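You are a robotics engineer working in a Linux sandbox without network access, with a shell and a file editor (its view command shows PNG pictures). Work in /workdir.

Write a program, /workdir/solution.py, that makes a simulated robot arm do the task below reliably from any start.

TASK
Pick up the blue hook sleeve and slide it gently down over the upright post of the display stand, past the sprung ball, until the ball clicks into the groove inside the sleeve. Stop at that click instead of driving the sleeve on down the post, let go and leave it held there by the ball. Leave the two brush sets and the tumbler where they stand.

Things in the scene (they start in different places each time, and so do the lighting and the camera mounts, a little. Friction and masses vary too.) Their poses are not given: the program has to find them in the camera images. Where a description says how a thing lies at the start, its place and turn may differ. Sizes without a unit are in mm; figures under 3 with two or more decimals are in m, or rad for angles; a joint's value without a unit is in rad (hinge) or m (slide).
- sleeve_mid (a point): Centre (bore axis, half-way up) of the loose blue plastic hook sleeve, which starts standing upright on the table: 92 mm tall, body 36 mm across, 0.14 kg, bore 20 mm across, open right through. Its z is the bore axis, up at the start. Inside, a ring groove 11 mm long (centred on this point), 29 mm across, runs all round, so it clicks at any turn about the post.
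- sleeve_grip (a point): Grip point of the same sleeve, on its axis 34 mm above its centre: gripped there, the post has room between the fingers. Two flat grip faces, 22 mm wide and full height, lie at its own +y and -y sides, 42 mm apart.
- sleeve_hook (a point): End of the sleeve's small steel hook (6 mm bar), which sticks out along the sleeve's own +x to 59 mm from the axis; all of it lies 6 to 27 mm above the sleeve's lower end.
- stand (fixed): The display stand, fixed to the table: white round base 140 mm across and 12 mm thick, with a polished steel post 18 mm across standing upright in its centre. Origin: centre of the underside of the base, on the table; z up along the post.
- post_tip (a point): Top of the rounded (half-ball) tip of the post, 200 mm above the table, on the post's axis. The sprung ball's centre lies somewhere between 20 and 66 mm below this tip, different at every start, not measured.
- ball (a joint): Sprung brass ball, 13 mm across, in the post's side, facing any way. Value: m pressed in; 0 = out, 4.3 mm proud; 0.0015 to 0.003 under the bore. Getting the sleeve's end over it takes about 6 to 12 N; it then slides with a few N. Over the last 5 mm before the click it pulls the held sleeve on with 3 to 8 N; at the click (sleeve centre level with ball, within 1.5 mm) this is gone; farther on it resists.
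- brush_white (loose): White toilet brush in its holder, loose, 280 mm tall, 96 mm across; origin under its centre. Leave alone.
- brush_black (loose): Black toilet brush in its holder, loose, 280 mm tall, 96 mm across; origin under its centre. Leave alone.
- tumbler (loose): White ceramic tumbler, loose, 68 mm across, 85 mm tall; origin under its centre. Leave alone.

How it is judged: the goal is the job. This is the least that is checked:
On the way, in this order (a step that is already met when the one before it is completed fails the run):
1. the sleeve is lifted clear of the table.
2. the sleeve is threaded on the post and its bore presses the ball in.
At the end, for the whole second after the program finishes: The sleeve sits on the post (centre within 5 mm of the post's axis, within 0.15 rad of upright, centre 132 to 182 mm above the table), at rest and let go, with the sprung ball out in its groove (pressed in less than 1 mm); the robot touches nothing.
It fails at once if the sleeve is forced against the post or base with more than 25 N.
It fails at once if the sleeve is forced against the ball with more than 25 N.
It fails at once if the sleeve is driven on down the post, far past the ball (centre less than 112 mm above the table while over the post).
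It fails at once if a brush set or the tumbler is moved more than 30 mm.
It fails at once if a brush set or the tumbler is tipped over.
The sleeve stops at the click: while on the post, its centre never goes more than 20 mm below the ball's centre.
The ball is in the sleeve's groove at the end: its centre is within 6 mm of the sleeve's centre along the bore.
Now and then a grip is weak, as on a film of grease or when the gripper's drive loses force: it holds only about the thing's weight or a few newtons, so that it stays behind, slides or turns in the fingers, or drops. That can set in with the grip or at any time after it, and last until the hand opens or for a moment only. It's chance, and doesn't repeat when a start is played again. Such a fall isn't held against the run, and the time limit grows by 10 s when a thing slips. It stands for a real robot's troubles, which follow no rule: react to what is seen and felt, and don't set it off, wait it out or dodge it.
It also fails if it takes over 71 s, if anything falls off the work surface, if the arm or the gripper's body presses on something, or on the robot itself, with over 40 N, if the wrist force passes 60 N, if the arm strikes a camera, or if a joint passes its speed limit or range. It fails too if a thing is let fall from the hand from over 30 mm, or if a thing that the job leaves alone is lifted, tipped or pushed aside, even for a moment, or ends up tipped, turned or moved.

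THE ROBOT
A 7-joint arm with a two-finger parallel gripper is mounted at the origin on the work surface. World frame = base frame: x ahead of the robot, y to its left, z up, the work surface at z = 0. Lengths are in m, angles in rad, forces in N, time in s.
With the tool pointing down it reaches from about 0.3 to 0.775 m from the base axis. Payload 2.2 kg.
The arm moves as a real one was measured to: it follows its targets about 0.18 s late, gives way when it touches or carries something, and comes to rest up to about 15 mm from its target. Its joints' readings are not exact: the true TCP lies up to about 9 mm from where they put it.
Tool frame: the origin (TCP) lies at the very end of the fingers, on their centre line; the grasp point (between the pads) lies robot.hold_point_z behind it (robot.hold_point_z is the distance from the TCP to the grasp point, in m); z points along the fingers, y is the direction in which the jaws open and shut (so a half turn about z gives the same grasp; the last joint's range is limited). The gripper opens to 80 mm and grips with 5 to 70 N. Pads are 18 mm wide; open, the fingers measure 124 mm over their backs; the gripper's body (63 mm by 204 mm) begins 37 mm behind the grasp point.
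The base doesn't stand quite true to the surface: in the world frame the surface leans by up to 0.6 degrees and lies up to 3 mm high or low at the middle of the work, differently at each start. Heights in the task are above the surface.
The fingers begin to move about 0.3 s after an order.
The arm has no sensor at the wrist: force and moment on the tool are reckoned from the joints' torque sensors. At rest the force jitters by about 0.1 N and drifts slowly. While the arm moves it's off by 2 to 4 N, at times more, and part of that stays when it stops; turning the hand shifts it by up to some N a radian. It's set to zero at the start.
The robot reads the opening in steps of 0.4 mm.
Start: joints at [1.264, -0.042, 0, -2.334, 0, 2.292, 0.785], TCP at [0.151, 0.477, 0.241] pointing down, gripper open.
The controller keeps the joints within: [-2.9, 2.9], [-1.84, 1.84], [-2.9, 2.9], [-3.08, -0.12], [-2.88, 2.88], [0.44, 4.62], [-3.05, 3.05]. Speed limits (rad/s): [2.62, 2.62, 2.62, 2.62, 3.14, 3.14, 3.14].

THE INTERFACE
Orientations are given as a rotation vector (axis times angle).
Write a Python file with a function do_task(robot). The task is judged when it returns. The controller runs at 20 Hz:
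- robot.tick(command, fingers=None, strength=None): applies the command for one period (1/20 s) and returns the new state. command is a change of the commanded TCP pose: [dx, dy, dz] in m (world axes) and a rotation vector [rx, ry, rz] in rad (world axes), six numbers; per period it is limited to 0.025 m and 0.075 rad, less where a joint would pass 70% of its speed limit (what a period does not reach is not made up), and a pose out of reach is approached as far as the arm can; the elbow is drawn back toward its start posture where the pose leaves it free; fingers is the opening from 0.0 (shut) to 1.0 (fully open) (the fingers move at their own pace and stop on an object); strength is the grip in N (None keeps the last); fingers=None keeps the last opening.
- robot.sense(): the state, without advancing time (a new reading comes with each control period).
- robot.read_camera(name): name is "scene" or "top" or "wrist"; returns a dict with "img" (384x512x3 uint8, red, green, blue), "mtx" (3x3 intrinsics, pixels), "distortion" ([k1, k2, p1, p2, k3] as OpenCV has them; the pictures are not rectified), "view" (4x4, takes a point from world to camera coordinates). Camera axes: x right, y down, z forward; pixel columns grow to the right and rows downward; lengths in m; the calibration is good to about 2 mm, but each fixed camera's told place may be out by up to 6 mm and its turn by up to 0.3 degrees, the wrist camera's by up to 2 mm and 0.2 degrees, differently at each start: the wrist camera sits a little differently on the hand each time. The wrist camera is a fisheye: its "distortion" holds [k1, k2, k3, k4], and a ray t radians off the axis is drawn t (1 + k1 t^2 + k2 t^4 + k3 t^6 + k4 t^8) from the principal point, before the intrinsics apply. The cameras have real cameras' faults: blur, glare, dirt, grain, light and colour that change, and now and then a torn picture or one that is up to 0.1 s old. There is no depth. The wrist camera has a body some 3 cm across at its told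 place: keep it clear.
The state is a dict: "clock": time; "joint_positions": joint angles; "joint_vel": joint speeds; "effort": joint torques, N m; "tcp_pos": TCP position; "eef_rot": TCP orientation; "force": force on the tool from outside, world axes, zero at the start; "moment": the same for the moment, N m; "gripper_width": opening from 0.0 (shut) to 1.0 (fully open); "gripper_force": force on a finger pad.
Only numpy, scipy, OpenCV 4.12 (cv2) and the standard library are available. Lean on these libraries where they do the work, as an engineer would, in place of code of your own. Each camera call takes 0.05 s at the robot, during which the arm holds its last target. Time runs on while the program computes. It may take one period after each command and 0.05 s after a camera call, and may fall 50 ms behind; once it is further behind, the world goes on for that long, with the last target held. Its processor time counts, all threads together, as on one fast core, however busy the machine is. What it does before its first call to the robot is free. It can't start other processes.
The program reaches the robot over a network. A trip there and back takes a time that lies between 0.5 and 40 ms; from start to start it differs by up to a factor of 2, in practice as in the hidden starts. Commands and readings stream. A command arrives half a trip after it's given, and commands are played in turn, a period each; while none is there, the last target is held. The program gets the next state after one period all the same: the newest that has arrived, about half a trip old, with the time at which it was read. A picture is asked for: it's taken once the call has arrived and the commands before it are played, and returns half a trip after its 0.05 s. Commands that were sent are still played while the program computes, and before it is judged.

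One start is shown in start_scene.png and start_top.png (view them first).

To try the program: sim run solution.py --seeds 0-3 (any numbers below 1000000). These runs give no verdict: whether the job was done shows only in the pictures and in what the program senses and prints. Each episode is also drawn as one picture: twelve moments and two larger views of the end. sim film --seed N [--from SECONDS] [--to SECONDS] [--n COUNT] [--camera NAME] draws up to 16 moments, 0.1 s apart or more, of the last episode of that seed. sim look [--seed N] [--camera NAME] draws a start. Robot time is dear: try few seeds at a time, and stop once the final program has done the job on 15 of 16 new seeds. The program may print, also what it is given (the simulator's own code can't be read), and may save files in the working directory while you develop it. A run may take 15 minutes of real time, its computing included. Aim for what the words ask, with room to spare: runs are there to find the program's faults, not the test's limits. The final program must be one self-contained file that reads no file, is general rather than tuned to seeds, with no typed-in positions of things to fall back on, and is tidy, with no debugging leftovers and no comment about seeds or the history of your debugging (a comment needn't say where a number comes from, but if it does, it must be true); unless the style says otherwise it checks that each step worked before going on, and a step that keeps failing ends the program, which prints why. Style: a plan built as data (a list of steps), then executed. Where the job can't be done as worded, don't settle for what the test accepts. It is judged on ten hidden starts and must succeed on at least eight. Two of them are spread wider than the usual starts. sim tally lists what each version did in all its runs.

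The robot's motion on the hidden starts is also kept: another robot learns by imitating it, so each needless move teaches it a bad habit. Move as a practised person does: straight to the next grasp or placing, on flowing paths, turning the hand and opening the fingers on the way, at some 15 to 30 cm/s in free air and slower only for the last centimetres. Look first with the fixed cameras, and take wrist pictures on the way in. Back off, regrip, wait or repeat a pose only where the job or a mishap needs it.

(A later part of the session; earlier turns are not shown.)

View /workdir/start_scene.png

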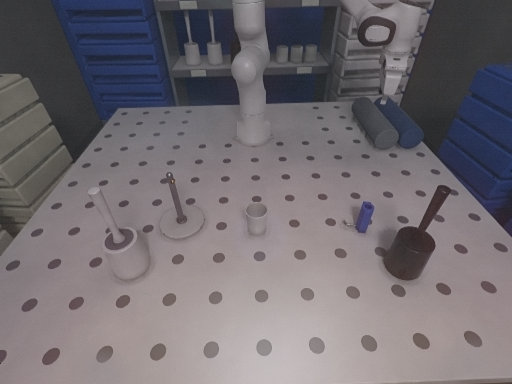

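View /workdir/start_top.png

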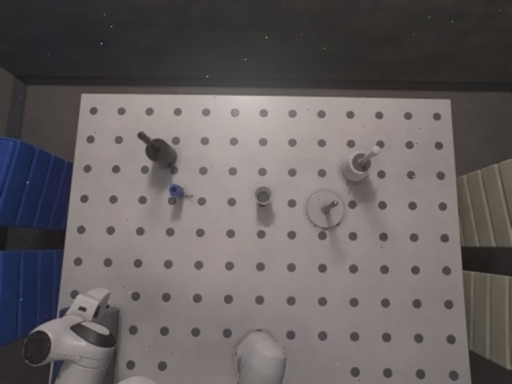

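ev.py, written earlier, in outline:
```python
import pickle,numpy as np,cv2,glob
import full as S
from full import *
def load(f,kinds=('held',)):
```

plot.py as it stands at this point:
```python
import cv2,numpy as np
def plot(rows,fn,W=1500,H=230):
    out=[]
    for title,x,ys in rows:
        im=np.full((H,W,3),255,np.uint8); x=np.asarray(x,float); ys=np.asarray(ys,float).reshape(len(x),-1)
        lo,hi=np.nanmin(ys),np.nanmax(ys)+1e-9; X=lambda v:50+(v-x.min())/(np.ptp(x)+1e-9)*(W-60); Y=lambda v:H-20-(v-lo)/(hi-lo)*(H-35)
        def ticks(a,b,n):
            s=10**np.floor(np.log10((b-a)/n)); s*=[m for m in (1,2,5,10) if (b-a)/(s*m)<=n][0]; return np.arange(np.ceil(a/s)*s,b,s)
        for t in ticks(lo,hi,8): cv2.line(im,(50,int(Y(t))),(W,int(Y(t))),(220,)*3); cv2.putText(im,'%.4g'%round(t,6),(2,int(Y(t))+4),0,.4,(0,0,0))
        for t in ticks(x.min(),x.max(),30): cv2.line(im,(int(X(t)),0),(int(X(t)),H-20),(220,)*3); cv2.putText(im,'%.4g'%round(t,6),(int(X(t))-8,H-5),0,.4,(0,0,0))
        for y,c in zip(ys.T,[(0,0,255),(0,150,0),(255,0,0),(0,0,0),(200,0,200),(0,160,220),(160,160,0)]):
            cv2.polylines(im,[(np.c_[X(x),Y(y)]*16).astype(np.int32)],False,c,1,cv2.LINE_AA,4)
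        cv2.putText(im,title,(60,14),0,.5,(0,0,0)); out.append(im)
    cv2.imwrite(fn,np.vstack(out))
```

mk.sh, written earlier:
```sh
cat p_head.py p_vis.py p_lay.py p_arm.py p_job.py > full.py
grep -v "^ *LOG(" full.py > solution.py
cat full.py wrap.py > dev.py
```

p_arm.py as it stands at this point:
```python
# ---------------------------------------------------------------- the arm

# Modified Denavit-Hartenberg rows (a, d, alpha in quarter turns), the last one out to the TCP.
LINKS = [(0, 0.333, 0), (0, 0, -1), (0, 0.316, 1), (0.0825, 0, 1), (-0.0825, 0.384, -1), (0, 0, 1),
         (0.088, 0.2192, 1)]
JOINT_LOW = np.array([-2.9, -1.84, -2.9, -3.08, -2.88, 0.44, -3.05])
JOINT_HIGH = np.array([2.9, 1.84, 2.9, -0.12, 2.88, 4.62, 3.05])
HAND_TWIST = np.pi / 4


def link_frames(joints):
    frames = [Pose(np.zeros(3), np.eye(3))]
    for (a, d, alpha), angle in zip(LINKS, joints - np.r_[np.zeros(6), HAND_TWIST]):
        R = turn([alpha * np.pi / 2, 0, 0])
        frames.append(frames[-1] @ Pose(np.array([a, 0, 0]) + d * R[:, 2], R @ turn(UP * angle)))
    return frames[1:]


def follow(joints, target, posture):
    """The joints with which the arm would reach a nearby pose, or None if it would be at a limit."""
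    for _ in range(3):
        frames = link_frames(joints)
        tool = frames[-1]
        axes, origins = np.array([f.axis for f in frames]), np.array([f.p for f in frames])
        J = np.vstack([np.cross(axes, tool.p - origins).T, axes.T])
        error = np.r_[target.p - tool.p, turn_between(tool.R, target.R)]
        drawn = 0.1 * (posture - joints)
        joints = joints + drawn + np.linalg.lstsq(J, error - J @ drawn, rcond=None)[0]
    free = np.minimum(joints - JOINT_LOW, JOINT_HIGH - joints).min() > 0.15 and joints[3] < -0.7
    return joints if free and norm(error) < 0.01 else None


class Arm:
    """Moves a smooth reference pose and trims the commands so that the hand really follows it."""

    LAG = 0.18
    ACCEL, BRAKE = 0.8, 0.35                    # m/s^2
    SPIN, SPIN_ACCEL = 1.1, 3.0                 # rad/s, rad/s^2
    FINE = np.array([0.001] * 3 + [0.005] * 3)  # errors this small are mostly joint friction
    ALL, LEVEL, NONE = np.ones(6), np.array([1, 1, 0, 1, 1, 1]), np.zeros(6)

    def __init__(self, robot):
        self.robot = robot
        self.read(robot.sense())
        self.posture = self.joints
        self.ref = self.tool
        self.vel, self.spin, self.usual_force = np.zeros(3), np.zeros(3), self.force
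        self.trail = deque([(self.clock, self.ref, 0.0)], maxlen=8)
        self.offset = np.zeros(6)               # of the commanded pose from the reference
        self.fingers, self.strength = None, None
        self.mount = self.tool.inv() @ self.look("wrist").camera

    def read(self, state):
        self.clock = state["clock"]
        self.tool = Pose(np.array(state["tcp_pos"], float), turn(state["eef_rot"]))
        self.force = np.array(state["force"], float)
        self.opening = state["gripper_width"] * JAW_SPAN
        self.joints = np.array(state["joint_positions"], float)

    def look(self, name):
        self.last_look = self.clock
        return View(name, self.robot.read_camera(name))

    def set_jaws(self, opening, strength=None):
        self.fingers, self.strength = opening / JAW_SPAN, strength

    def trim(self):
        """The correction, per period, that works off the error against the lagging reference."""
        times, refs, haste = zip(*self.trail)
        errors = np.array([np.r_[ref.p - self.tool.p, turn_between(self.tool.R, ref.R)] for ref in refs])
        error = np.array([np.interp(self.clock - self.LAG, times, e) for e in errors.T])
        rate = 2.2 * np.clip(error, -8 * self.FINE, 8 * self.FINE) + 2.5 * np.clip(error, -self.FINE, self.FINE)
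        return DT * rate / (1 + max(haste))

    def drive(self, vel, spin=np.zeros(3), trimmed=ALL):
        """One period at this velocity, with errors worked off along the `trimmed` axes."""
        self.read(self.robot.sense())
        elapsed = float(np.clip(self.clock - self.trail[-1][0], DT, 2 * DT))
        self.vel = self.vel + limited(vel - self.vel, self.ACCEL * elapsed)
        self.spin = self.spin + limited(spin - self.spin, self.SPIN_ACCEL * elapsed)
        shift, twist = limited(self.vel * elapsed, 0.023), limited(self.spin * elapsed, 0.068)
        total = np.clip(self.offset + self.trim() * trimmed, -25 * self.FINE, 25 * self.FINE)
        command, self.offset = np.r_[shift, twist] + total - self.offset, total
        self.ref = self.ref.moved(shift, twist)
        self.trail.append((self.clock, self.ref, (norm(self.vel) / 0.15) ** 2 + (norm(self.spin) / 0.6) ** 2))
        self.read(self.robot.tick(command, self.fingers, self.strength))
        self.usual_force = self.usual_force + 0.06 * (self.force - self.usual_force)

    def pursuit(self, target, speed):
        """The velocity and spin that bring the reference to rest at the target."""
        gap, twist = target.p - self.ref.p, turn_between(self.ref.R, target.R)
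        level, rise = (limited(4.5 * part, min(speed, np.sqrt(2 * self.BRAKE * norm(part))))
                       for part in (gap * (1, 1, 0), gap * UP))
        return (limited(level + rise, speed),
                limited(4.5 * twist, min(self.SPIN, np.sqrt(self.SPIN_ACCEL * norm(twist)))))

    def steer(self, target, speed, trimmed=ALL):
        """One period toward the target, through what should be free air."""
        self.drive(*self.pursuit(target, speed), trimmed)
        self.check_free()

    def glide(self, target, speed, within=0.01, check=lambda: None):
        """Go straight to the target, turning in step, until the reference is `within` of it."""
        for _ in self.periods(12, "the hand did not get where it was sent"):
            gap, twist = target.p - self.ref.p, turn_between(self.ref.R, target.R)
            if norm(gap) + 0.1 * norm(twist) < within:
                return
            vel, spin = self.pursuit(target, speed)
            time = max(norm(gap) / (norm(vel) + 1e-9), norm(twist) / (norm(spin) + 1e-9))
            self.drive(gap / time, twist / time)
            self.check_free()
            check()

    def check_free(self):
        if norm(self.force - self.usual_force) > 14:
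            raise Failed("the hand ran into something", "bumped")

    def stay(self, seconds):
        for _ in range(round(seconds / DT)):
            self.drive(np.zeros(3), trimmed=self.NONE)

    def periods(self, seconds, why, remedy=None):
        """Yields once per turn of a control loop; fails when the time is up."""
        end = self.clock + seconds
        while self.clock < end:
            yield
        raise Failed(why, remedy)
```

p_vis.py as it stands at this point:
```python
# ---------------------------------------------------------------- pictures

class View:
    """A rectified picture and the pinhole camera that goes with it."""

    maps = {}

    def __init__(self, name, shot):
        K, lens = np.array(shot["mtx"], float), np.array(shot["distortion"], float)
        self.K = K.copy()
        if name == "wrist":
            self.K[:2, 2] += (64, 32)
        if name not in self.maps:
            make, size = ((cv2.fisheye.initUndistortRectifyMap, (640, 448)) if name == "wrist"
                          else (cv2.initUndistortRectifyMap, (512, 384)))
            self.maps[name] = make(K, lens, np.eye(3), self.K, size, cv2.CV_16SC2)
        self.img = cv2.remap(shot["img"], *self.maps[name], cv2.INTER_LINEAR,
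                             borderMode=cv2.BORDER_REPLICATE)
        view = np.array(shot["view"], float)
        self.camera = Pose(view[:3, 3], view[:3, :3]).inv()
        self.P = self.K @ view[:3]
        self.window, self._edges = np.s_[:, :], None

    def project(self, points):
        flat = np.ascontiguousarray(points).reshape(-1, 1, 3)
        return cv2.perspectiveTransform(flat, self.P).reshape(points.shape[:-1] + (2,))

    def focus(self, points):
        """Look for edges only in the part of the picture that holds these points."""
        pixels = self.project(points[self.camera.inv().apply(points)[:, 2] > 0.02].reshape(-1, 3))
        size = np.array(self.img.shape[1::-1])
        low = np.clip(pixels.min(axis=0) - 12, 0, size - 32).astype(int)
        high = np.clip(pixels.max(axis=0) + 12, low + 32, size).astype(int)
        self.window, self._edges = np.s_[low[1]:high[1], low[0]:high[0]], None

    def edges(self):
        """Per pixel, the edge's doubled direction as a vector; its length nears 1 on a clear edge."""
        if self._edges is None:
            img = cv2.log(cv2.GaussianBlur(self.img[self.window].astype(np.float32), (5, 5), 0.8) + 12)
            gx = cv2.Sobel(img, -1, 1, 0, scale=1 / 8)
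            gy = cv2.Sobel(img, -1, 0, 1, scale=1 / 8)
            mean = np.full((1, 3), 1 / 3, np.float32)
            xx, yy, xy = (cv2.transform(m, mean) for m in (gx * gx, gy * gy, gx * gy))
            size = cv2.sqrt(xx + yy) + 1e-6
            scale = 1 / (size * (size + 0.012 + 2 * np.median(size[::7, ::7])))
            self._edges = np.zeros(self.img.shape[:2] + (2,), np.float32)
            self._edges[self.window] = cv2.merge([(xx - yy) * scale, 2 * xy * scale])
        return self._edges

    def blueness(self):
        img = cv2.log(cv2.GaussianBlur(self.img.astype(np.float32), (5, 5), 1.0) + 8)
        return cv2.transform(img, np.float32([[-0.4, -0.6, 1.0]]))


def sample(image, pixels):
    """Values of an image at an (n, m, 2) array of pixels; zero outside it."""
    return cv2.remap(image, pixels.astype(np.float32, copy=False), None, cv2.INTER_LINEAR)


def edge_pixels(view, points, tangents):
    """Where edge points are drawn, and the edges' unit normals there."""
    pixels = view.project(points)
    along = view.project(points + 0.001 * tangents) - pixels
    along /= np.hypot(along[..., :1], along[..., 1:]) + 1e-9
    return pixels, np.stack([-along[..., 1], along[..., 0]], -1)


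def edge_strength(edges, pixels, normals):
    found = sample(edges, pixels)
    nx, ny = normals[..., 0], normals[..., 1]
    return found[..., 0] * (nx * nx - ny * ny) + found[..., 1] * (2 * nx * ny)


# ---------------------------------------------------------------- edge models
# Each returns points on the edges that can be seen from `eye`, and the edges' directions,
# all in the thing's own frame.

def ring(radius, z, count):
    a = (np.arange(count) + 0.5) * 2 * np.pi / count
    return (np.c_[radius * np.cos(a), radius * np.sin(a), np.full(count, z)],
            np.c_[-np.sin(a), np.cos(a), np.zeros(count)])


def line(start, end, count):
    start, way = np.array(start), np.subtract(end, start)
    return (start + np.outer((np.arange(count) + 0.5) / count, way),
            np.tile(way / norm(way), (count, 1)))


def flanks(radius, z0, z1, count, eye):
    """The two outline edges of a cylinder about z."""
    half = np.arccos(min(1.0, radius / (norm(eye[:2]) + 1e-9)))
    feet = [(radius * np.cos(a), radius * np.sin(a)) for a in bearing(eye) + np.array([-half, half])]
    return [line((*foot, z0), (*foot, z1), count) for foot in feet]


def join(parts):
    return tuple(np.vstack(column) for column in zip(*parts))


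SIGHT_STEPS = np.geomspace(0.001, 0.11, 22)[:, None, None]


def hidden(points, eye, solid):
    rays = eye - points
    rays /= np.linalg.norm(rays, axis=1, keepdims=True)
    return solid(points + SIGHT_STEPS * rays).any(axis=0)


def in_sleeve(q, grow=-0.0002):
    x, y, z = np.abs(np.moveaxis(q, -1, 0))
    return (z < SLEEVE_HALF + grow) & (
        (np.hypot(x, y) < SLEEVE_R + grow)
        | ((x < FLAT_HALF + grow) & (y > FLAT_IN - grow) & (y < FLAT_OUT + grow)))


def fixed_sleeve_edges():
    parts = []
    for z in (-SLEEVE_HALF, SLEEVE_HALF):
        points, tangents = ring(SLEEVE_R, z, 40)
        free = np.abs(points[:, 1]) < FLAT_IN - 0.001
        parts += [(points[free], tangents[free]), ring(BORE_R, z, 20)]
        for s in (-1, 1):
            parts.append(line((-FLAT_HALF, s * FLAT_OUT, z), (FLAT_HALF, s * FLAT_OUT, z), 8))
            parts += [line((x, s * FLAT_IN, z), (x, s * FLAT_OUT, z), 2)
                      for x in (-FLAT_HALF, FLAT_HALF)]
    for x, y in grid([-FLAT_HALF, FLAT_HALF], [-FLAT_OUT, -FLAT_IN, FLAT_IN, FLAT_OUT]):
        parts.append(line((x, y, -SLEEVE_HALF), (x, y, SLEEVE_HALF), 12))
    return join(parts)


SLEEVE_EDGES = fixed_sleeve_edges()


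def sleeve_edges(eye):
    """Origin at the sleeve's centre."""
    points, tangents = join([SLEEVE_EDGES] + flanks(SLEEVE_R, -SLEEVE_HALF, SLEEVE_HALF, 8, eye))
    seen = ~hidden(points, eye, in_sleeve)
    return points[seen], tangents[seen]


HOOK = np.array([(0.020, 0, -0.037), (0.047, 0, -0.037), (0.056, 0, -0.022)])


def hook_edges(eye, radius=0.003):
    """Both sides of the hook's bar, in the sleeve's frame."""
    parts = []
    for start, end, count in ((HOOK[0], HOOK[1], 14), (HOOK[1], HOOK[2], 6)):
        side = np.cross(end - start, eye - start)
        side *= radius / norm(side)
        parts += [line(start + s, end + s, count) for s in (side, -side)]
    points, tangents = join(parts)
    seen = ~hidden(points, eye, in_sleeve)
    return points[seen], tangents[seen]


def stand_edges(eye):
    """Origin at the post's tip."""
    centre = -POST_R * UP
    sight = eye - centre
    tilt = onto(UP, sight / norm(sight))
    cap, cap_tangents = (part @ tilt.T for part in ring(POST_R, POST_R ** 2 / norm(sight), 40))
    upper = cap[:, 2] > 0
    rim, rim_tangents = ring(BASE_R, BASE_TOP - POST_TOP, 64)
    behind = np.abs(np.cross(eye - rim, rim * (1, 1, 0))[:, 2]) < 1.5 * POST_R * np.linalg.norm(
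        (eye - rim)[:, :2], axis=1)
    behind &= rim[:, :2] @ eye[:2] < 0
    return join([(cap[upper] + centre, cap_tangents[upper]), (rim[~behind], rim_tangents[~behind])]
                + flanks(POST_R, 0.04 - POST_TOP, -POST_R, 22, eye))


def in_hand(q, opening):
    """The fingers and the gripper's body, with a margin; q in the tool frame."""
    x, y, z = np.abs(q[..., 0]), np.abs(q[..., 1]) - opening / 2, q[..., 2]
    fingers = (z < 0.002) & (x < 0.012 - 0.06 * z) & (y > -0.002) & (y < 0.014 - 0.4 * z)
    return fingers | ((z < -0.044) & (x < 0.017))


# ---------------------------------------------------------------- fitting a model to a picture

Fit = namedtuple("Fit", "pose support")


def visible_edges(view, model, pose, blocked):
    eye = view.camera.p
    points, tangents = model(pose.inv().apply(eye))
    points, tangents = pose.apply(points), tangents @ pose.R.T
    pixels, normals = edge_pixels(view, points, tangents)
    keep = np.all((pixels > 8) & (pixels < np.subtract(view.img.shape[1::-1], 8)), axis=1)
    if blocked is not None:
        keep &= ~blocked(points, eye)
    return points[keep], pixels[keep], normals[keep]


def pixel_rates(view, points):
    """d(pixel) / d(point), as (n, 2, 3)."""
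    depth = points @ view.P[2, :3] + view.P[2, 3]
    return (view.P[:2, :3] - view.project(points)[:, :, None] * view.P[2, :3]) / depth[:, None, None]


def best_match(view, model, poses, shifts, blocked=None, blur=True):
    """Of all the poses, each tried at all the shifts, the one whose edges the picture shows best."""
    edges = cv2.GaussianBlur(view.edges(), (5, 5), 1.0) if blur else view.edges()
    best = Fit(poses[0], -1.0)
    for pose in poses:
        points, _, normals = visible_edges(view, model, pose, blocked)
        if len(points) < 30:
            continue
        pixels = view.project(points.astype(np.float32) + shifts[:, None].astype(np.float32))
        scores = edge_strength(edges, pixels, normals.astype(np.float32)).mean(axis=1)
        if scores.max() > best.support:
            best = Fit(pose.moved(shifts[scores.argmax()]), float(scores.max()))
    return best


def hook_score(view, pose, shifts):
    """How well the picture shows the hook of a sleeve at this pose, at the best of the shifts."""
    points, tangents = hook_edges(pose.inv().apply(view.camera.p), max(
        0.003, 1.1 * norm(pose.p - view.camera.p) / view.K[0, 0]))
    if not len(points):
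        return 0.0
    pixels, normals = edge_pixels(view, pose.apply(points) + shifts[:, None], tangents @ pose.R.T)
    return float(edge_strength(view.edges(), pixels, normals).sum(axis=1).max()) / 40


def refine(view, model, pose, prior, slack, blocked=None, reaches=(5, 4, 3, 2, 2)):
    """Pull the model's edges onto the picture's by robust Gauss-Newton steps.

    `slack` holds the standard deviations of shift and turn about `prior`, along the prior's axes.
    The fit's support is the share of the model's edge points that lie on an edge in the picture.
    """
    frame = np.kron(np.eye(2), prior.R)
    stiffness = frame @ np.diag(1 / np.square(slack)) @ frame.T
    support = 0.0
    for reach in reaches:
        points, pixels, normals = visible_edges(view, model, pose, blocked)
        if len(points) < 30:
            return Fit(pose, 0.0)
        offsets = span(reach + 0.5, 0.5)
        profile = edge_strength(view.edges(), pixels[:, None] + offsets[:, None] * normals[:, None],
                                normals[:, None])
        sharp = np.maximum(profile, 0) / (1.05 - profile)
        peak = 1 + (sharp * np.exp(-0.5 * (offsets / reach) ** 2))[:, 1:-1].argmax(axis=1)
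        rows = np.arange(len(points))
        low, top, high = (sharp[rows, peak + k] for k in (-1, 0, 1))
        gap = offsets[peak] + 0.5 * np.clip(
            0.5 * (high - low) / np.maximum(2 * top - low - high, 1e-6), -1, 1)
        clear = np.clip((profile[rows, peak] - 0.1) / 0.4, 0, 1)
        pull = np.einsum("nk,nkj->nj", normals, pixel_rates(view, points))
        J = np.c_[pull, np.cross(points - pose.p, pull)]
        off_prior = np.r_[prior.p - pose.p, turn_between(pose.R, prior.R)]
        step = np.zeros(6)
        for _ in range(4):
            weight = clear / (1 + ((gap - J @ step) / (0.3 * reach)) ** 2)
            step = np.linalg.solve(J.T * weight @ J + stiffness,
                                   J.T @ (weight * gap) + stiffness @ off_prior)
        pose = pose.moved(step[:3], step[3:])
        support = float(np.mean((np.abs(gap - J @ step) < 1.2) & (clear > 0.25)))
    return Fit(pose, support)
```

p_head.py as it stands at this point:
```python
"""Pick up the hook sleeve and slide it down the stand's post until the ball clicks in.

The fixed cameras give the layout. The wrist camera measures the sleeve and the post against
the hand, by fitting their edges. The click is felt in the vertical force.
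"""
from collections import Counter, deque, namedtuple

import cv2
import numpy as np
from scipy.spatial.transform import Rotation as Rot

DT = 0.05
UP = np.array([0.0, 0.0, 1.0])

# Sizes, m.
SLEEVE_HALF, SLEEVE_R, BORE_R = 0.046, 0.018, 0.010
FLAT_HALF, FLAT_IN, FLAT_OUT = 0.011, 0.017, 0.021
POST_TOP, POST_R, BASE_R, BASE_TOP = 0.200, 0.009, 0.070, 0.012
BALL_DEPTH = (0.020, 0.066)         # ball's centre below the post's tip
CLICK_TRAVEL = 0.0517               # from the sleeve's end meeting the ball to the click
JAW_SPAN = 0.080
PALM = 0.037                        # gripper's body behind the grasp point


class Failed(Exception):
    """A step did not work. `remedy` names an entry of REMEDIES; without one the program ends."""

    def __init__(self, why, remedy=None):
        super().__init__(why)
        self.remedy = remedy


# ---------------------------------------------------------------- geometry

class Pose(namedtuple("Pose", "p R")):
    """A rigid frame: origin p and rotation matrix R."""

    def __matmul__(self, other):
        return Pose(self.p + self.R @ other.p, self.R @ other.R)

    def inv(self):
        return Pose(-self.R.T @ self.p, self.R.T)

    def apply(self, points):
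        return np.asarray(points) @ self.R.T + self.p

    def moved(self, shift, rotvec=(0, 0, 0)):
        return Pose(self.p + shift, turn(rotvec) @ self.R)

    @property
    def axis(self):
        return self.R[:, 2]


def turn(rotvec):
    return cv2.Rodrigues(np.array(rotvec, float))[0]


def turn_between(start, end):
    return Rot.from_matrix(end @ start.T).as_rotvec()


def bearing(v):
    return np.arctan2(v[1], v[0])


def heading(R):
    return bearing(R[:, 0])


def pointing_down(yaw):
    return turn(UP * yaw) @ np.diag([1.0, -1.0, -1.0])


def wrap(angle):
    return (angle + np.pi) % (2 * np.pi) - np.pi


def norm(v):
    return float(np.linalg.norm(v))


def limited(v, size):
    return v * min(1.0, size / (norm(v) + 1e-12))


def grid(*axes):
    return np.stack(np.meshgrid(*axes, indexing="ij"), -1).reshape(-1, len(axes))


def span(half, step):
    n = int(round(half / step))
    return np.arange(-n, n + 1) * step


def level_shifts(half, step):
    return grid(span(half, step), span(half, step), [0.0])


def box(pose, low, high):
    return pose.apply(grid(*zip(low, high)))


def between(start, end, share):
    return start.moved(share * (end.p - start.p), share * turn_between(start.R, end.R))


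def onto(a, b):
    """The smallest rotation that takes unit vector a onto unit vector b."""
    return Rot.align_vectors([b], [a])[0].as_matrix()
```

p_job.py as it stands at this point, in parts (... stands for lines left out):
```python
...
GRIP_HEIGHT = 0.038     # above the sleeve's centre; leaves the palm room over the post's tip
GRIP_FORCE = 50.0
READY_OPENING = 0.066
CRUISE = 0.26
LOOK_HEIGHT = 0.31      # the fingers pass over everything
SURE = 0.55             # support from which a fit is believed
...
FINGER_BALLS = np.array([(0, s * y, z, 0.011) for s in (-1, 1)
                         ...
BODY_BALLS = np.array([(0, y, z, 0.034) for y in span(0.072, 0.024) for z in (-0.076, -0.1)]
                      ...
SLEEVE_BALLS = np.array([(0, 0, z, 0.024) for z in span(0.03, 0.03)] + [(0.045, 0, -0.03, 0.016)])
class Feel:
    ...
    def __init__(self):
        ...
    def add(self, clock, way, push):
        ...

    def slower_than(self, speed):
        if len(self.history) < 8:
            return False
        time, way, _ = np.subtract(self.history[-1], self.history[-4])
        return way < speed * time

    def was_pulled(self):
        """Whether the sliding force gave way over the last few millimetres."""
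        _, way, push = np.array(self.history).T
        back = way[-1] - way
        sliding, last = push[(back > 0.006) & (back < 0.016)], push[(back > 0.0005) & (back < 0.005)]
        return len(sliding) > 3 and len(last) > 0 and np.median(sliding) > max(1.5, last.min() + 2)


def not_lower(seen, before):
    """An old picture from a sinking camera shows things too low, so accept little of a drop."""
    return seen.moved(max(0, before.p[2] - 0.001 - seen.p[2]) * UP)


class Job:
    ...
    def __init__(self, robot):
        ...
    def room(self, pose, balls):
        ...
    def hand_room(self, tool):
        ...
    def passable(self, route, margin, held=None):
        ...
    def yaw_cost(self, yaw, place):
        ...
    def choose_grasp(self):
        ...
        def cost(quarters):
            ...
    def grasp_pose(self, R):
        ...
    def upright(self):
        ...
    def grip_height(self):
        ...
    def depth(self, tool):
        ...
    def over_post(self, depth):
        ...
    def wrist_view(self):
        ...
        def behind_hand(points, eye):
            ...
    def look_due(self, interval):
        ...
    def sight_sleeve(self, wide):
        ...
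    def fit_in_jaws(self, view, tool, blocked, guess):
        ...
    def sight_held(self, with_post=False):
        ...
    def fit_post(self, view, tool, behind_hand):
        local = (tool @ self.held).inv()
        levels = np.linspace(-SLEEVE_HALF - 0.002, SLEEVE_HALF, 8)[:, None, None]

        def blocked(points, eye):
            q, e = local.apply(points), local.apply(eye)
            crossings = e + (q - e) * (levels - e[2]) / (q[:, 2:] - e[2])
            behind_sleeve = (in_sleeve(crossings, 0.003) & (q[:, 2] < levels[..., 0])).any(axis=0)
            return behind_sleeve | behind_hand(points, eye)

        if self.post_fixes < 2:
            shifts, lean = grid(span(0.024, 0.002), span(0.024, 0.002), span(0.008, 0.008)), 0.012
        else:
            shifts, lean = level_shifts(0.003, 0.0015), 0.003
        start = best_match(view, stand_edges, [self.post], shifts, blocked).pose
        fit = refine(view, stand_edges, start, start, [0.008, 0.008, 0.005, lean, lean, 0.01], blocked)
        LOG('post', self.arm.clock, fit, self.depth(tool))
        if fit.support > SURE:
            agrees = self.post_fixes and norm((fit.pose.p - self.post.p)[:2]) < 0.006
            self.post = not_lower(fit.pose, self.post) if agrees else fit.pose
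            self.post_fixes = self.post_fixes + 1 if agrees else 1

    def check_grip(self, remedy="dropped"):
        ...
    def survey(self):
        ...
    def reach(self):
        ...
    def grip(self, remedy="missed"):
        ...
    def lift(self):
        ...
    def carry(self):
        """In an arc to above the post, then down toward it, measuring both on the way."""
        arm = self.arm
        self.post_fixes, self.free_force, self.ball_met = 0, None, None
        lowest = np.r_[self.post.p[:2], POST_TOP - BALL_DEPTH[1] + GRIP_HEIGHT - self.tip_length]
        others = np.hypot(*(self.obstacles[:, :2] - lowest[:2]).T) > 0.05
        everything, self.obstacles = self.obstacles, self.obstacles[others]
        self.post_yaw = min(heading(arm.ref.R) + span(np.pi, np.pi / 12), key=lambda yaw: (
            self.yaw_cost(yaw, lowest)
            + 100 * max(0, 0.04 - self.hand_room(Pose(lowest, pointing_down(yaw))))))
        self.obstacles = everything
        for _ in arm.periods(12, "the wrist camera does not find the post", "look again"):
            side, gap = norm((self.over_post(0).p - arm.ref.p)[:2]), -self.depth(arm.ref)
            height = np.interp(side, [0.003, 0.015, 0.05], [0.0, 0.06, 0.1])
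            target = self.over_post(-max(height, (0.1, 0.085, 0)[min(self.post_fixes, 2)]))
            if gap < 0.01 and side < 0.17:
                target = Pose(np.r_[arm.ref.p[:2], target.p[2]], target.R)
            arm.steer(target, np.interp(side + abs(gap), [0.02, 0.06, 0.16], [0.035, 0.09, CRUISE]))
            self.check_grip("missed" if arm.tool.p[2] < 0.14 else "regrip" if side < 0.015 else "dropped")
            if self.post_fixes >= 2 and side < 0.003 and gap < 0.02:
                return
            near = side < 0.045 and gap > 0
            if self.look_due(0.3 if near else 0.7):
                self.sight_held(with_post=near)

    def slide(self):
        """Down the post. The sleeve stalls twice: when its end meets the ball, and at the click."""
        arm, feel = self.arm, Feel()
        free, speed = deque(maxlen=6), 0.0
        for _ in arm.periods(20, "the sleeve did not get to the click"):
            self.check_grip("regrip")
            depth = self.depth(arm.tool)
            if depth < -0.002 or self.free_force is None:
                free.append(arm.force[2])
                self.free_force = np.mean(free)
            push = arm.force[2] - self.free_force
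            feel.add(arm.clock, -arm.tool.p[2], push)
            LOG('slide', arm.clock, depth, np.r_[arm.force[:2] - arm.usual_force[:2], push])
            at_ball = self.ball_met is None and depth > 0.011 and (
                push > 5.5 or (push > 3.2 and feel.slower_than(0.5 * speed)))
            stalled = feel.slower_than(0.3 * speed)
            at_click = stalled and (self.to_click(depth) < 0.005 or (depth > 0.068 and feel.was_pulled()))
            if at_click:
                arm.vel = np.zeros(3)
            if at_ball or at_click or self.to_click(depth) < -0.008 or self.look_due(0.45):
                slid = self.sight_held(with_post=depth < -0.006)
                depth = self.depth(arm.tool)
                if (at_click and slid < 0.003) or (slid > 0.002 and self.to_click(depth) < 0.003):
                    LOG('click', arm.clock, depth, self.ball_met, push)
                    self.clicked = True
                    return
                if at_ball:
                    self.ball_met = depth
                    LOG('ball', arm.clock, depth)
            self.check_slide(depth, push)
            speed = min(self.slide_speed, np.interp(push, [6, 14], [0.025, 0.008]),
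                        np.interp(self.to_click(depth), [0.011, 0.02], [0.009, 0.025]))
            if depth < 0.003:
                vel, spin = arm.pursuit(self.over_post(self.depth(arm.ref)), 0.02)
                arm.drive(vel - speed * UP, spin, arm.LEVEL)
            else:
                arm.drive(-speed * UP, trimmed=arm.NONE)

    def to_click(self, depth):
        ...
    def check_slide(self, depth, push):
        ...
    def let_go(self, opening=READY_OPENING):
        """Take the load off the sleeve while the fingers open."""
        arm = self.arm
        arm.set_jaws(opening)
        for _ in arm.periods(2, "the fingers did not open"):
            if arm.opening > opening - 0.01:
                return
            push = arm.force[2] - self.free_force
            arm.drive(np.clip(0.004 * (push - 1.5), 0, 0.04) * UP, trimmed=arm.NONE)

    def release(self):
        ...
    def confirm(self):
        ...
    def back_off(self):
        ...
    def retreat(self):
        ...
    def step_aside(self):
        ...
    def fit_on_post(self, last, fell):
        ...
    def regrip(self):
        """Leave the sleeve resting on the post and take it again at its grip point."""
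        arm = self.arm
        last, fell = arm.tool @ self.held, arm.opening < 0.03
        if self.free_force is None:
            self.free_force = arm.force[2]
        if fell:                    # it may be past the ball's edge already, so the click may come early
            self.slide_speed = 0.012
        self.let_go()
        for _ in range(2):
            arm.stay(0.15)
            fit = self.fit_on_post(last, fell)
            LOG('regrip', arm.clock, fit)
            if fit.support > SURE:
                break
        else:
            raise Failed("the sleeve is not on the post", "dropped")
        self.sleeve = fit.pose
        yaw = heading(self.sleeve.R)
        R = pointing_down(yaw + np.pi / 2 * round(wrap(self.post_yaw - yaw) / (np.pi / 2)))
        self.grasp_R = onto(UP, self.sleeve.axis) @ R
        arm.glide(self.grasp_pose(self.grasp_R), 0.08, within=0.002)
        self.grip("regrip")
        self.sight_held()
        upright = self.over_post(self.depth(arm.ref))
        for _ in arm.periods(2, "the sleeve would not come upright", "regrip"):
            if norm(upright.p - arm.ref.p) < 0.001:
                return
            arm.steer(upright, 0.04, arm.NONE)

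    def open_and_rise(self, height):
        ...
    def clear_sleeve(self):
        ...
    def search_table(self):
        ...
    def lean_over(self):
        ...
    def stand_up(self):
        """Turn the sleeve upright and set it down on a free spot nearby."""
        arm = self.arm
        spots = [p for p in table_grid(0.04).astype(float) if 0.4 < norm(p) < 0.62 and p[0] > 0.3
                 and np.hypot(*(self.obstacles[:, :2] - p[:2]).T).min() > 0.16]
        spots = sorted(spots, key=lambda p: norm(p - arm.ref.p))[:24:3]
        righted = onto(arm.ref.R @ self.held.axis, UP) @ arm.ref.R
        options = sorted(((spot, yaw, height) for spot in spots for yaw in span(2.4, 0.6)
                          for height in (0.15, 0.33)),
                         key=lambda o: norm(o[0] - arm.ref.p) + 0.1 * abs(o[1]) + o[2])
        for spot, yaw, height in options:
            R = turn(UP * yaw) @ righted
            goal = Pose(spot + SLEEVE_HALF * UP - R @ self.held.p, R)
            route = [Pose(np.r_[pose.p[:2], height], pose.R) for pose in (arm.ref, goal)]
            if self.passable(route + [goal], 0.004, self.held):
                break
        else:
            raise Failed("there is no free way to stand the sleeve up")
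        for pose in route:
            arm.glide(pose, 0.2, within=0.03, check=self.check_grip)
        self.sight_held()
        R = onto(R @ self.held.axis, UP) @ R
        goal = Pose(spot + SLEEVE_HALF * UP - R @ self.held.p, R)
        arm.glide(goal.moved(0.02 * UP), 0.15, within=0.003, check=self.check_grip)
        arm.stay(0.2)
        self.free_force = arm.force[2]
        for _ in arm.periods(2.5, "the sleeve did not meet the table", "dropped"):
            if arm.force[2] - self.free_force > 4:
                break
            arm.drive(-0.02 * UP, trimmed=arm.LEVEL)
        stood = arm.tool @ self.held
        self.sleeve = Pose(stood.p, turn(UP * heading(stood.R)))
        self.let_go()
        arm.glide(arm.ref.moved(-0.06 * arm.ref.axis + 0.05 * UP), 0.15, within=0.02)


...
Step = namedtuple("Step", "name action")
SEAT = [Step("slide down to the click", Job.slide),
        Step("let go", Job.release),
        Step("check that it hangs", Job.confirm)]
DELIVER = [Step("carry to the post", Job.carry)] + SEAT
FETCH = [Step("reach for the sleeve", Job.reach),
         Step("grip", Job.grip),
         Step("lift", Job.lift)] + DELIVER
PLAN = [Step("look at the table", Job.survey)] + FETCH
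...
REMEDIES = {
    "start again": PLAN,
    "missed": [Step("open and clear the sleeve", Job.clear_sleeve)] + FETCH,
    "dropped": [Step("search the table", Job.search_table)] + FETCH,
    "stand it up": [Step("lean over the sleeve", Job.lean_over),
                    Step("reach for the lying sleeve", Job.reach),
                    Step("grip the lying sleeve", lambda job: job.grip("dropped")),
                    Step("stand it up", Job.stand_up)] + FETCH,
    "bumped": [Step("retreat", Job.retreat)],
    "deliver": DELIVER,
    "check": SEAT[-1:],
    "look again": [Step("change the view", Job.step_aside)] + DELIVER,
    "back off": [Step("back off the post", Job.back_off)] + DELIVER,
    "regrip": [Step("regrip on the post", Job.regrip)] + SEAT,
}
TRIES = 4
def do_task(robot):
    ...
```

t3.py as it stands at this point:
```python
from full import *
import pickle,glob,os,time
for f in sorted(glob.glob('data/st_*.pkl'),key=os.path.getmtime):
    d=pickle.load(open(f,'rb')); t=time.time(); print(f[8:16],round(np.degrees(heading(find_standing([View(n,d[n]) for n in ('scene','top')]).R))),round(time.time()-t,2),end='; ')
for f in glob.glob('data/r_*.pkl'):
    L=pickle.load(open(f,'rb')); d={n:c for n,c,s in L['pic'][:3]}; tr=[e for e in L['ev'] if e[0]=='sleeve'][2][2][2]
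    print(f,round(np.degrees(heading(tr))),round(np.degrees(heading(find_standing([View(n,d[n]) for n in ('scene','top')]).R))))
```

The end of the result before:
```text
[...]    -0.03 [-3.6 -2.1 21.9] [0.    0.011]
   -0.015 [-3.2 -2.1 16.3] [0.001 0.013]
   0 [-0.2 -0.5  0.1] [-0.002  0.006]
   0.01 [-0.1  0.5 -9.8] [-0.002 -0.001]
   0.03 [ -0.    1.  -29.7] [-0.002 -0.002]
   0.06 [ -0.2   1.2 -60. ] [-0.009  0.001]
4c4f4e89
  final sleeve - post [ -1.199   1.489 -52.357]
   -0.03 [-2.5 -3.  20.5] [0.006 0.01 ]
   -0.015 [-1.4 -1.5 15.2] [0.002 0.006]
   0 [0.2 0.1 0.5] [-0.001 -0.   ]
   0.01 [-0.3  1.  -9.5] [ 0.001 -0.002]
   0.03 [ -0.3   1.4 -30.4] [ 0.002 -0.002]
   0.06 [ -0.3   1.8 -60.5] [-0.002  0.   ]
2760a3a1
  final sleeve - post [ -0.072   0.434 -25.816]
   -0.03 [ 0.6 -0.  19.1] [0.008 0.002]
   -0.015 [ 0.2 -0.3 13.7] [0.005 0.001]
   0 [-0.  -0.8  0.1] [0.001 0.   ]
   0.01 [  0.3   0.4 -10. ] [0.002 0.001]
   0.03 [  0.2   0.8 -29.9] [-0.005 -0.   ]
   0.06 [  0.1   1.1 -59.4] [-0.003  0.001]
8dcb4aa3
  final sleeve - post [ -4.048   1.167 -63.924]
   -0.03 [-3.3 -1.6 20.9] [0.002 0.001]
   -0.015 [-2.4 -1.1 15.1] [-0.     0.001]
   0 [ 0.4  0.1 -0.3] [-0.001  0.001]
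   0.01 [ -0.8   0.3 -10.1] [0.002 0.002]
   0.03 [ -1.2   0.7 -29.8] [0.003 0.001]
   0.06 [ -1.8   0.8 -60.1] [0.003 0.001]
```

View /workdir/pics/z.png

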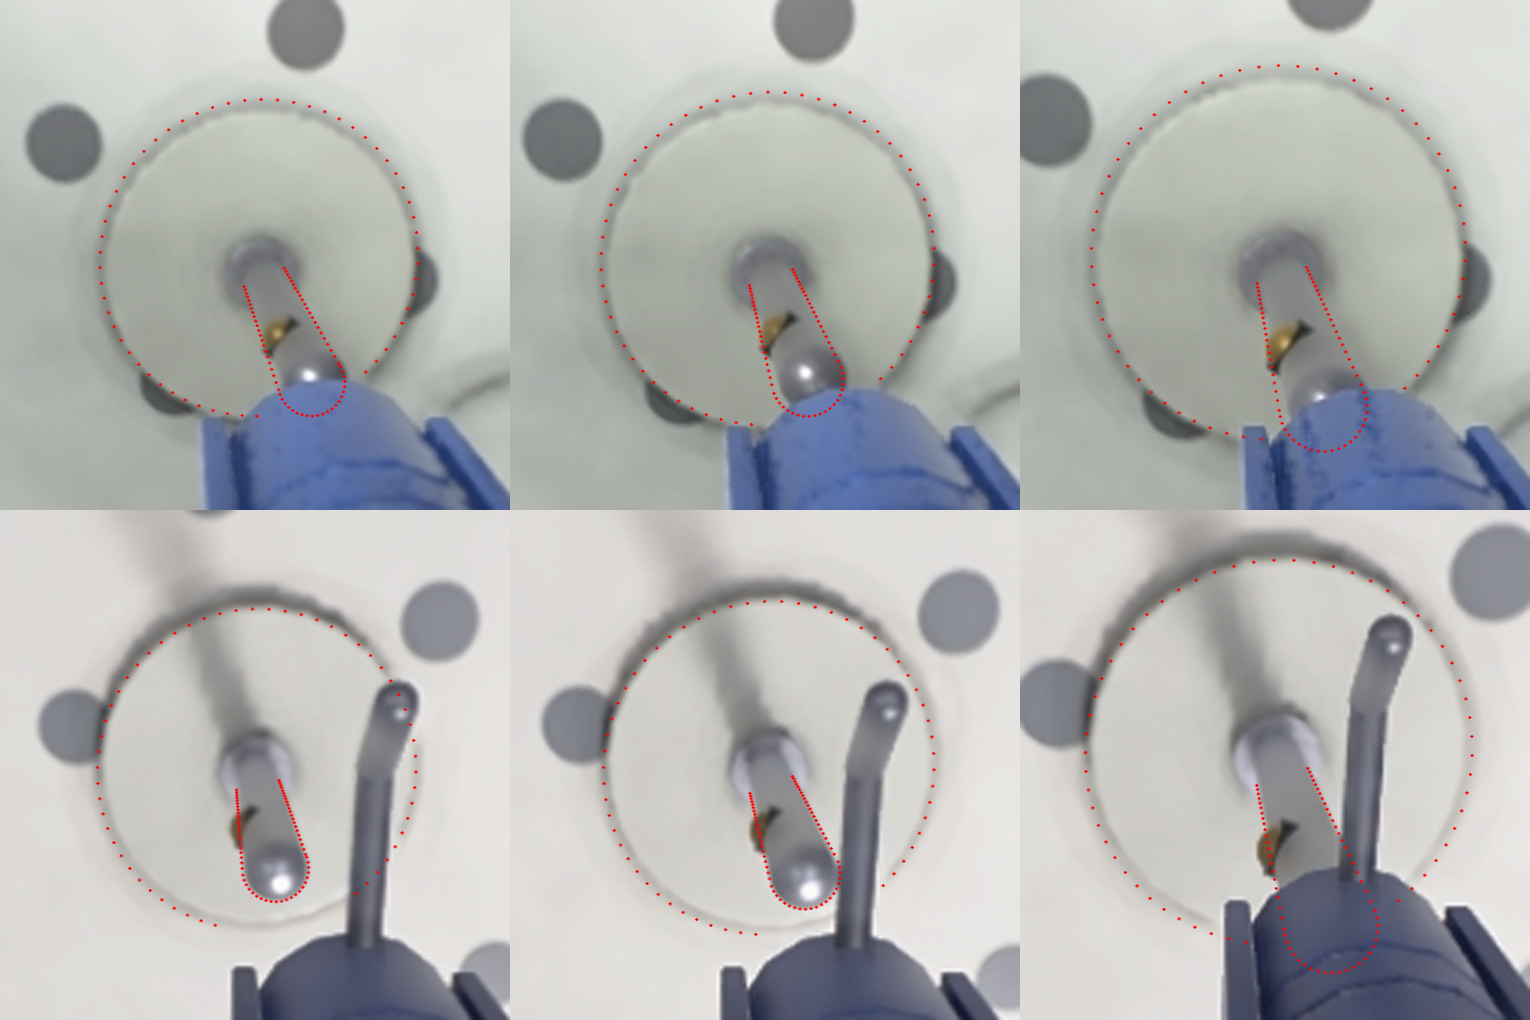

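```bash
cd /workdir; cat > tk.py <<'E'
import sys
from ev import *
from plot import plot
rows=[]
for f in sys.argv[1:]:
    L=pickle.load(open('data/r_%s.pkl'%f,'rb')); E=L['ev']; T=L['tick']; t=np.array([l[0]['clock'] for l in T]); g=lambda k:np.array([l[0][k] for l in T])
    c=g('tcp_pos')[0]+np.cumsum([l[1][:3] for l in T],0); R=turn(T[0][0]['eef_rot']); Rs=[]
    for l in T: R=turn(l[1][3:])@R; Rs.append(R)
    sl=[e for e in E if e[0]=='slide']; i0=np.abs(t-sl[0][1]-.8).argmin(); m=(t>sl[0][1]-1.8)&(t<sl[-1][1]+1)
    x=g('tcp_pos'); R0=turn(T[i0][0]['eef_rot']); r=np.array([turn_between(R0,turn(l[0]['eef_rot'])) for l in T]); rc=np.array([turn_between(R0,q) for q in Rs])
    rows+=[(f+' x y, cmd x(blue) y(black)',t[m],np.clip(np.c_[x[:,:2]-x[i0,:2],c[:,:2]-x[i0,:2]][m]*1e3,-14,14)),('rot x y, cmd',t[m],np.clip(np.c_[r[:,:2],rc[:,:2]][m],-.05,.05)),
      ('Fx Fy, 10Mx 10My',t[m],np.c_[(g('force')-g('force')[i0])[:,:2],10*(g('moment')-g('moment')[i0])[:,:2]][m])]
plot(rows,'pics/p.png',H=190)
E
python3 tk.py d51c450b 59f50d63 96c241e0
```

View /workdir/pics/p.png

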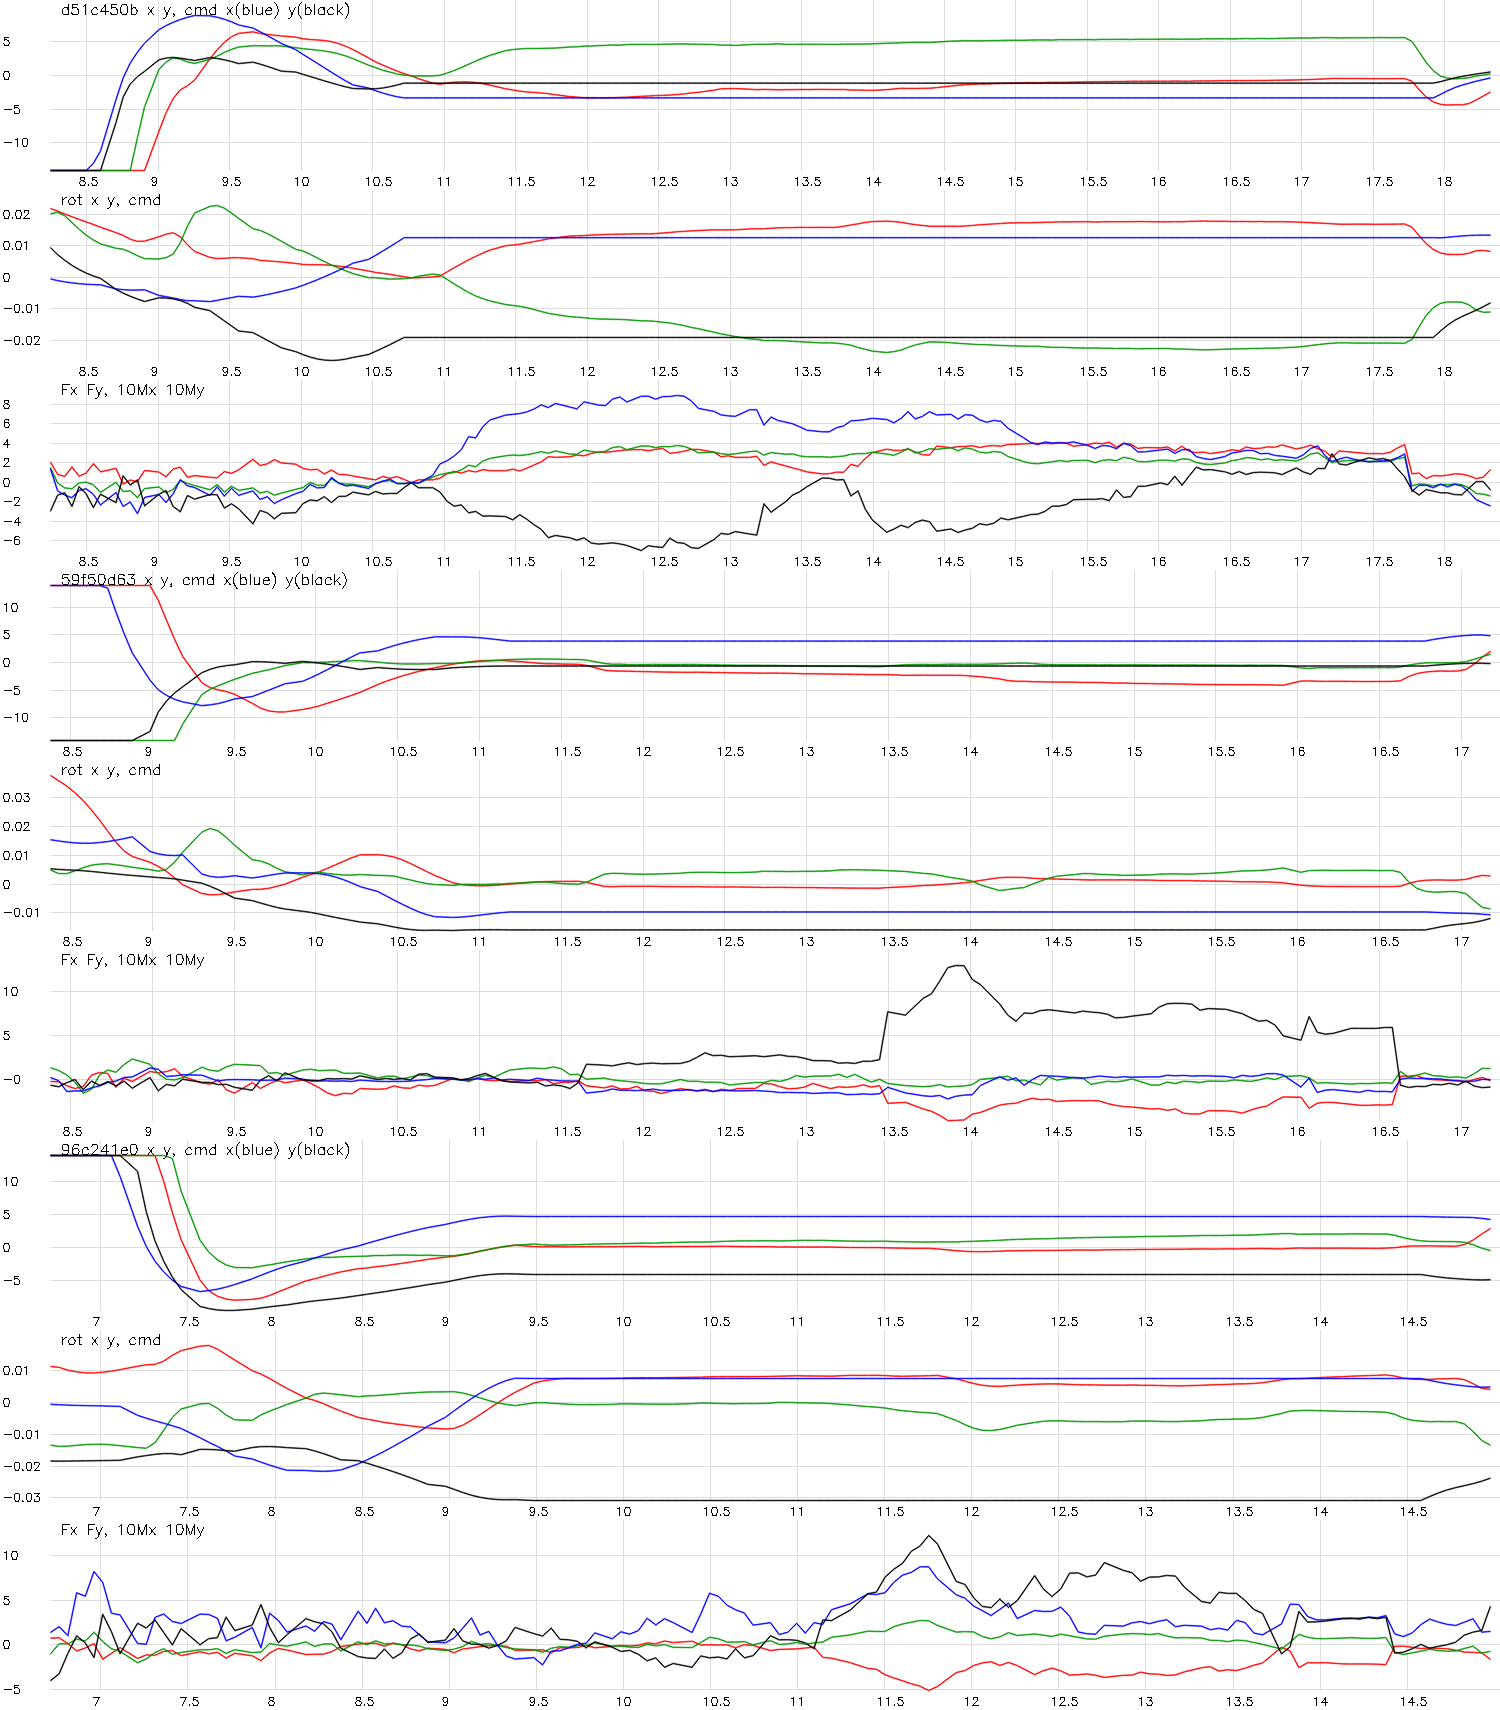

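```bash
cd /workdir; cat > ed.py <<'E'
def sub(s,a,b):
    assert s.count(a)==1,(s.count(a),a); return s.replace(a,b)
def cut(s,a,b,new):
    i=s.index(a); j=s.index(b,i); return s[:i]+new+s[j:]
E
python3 - <<'E'
from ed import *
s=open('p_arm.py').read()
s=cut(s,"    def trim(self):","    def drive",'''    def trim(self):
        """The change of the offset that works off the hand's error against the lagging reference.

        At speed the error is mostly lag, so there the offset is left to fade instead.
        """
        times, refs, paces = zip(*self.trail)
        errors = np.array([np.r_[ref.p - self.tool.p, turn_between(self.tool.R, ref.R)] for ref in refs])
        error = np.array([np.interp(self.clock - self.LAG, times, e) for e in errors.T])
        level, rise, spin = np.max(paces[-5:], axis=0)
        haste = (level / 0.05) ** 2 + (spin / 0.3) ** 2 + np.array([0, 0, (rise / 0.06) ** 2, 0, 0, 0])
        rate = sum(gain * np.clip(error, -size * self.FINE, size * self.FINE)
                   for gain, size in ((2.6, 8), (2.5, 1)))
        return DT * (rate - 1.5 * haste * self.offset * (haste > 1)) / (1 + haste)

''')
s=sub(s,"(norm(self.vel) / 0.15) ** 2 + (norm(self.spin) / 0.6) ** 2))","(norm(self.vel[:2]), abs(self.vel[2]), norm(self.spin))))")
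s=sub(s,"self.ref, 0.0)]","self.ref, (0.0, 0.0, 0.0))]")
open('p_arm.py','w').write(s)

s=open('p_vis.py').read()
s=sub(s,"reaches=(5, 4, 3, 2, 2)):","reaches=(5, 4, 3, 2, 2), favour=None):")
s=sub(s,"""    The fit's support""","""    `favour` may weigh the places across each edge that compete for it.
    The fit's support""")
s=cut(s,"        profile = edge_strength(view.edges(), pixels[:, None]","        peak =","""        across = pixels[:, None] + offsets[:, None] * normals[:, None]
        profile = edge_strength(view.edges(), across, normals[:, None])
        sharp = np.maximum(profile, 0) / (1.05 - profile)
        if favour is not None:
            sharp *= favour(view, pose, points, across)
""")
s=sub(s,"def in_hand(q",'''def white_rim(view, pose, points, across):
    """The base ends where it darkens outward; the far side of its thin shadow is no edge of it."""
    from_centre = np.linalg.norm(across - view.project(pose.apply((BASE_TOP - POST_TOP) * UP)), axis=-1)
    grey = sample(view.img, across).sum(axis=-1, dtype=np.float32)
    brightens = gaussian_filter1d(grey, 1.5, axis=1, order=1) * np.gradient(from_centre, axis=1) > 0
    on_rim = np.hypot(*pose.inv().apply(points).T[:2]) > 2 * POST_R
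    return np.where(brightens & on_rim[:, None], 0.12, 1.0)


def in_hand(q''')
open('p_vis.py','w').write(s)
s=open('p_head.py').read()
s=sub(s,"from scipy.spatial","from scipy.ndimage import gaussian_filter1d\nfrom scipy.spatial")
open('p_head.py','w').write(s)

s=open('p_job.py').read()
s=sub(s,"[0.008, 0.008, 0.005, lean, lean, 0.01], blocked)","[0.008, 0.008, 0.005, lean, lean, 0.01], blocked,\n                     favour=white_rim)")
s=sub(s,"[0.0, 0.06, 0.1])","[0.0, 0.07, 0.11])"); s=sub(s,"(0.1, 0.085, 0)","(0.11, 0.095, 0)")
s=sub(s,"near = side < 0.045","near = side < 0.06")
s=sub(s,"""                free.append(arm.force[2])
                self.free_force = np.mean(free)
            push = arm.force[2] - self.free_force
""","""                free.append(arm.force)
                self.free_force = np.mean(free, axis=0)
            force = arm.force - self.free_force
            push = force[2]
""")
s=sub(s,"np.r_[arm.force[:2] - arm.usual_force[:2], push]","force")
s=sub(s,"""                arm.drive(-speed * UP, trimmed=arm.NONE)
""","""                sideways = force * (1, 1, 0)
                give = limited(0.003 * (sideways - limited(sideways, 1.2)), 0.008)
                arm.drive(give - speed * UP, trimmed=arm.NONE)
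""")
s=s.replace("arm.force[2] - self.free_force\n","arm.force[2] - self.free_force[2]\n").replace("self.free_force = arm.force[2]","self.free_force = arm.force").replace("arm.force[2] - self.free_force > 4","arm.force[2] - self.free_force[2] > 4")
s=cut(s,"            at_ball = self.ball_met is None","            if at_click:\n","""            stalled, pulled = feel.slower_than(0.3 * speed), feel.was_pulled()
            if self.ball_met is None:
                at_ball = depth > 0.01 and (push > 5.5 or (push > 3.2 and feel.slower_than(0.5 * speed)))
            else:                   # a stall after a free run shows that the first one was only a rub
                at_ball = stalled and push > 3.2 and depth < 0.07 and feel.ran_free() and not pulled
            at_click = stalled and not at_ball and (
                self.to_click(depth) < 0.005 or (depth > 0.068 and pulled))
""")
s=cut(s,"    def was_pulled(self):","def not_lower",'''    def pushes(self, near, far):
        """The forces met between these distances back from where the hand is."""
        _, way, push = np.array(self.history).T
        return push[(way[-1] - way > near) & (way[-1] - way < far)]

    def ran_free(self):
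        sliding = self.pushes(0.006, 0.016)
        return len(sliding) > 3 and np.median(sliding) < 1.5

    def was_pulled(self):
        """Whether the sliding force gave way over the last few millimetres."""
        sliding, last = self.pushes(0.006, 0.016), self.pushes(0.0005, 0.005)
        return len(sliding) > 3 and len(last) > 0 and np.median(sliding) > max(1.0, last.min() + 2)


''')
s=sub(s,"""                if at_ball:
                    self.ball_met = depth
""","""                if at_ball:
                    self.ball_met, feel = depth, Feel()
""")
open('p_job.py','w').write(s)
E
sh mk.sh; cat > t4.py <<'E'
from ev import *
for f in sorted(glob.glob('data/r_*.pkl')):
    o=[]
    for t,v,tool,bl,P in load(f,('post',))[:3]:
        a=[refine(v,stand_edges,P,P,[.008,.008,.005,.012,.012,.01],favour=fv) for fv in (None,white_rim)]
        o.append('%s %.2f>%.2f'%(((a[1].pose.p-a[0].pose.p)*1e3).round(1),a[0].support,a[1].support))
    print(f,round(P.p[2],4),*o)
E
python3 t4.py
```

```text
data/r_0f5ceda8.pkl 0.1915 [0. 0. 0.] 0.87>0.87 [-0.  -0.  -0.1] 0.94>0.94 [0. 0. 0.] 0.93>0.93
data/r_2760a3a1.pkl 0.1991 [-0.  0. -0.] 0.78>0.78 [-0.  0. -0.] 0.91>0.92 [ 0. -0. -0.] 0.85>0.85
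data/r_4c4f4e89.pkl 0.1919 [-0.   0.1  0.3] 0.87>0.87 [0. 0. 0.] 0.86>0.86 [0. 0. 0.] 0.94>0.94
data/r_59f50d63.pkl 0.2073 [-0.7 -0.  -2.1] 0.87>0.88 [ -2.8  -3.3 -14.4] 0.75>0.89 [ -2.6  -3.  -12.4] 0.79>0.88
data/r_610ec3c0.pkl 0.1955 [0. 0. 0.] 0.93>0.93 [-0.  0. -0.] 0.85>0.85 [ 0. -0. -0.] 0.90>0.90
data/r_732176de.pkl 0.1953 [0. 0. 0.] 0.91>0.91 [ 0. -0. -0.] 0.80>0.80 [0. 0. 0.] 0.79>0.79
data/r_8dcb4aa3.pkl 0.2 [-0. -0. -0.] 0.79>0.79 [-0. -0. -0.] 0.81>0.81 [-0.  0. -0.] 0.77>0.77
data/r_96c241e0.pkl 0.1899 [0. 0. 0.] 0.91>0.91 [-0.  0.  0.] 0.93>0.93 [0. 0. 0.] 0.87>0.87
data/r_d51c450b.pkl 0.21 [  4.9   3.3 -11.8] 0.70>0.89 [  4.9   0.4 -14. ] 0.67>0.79 [  7.3   0.3 -12.6] 0.70>0.82
```

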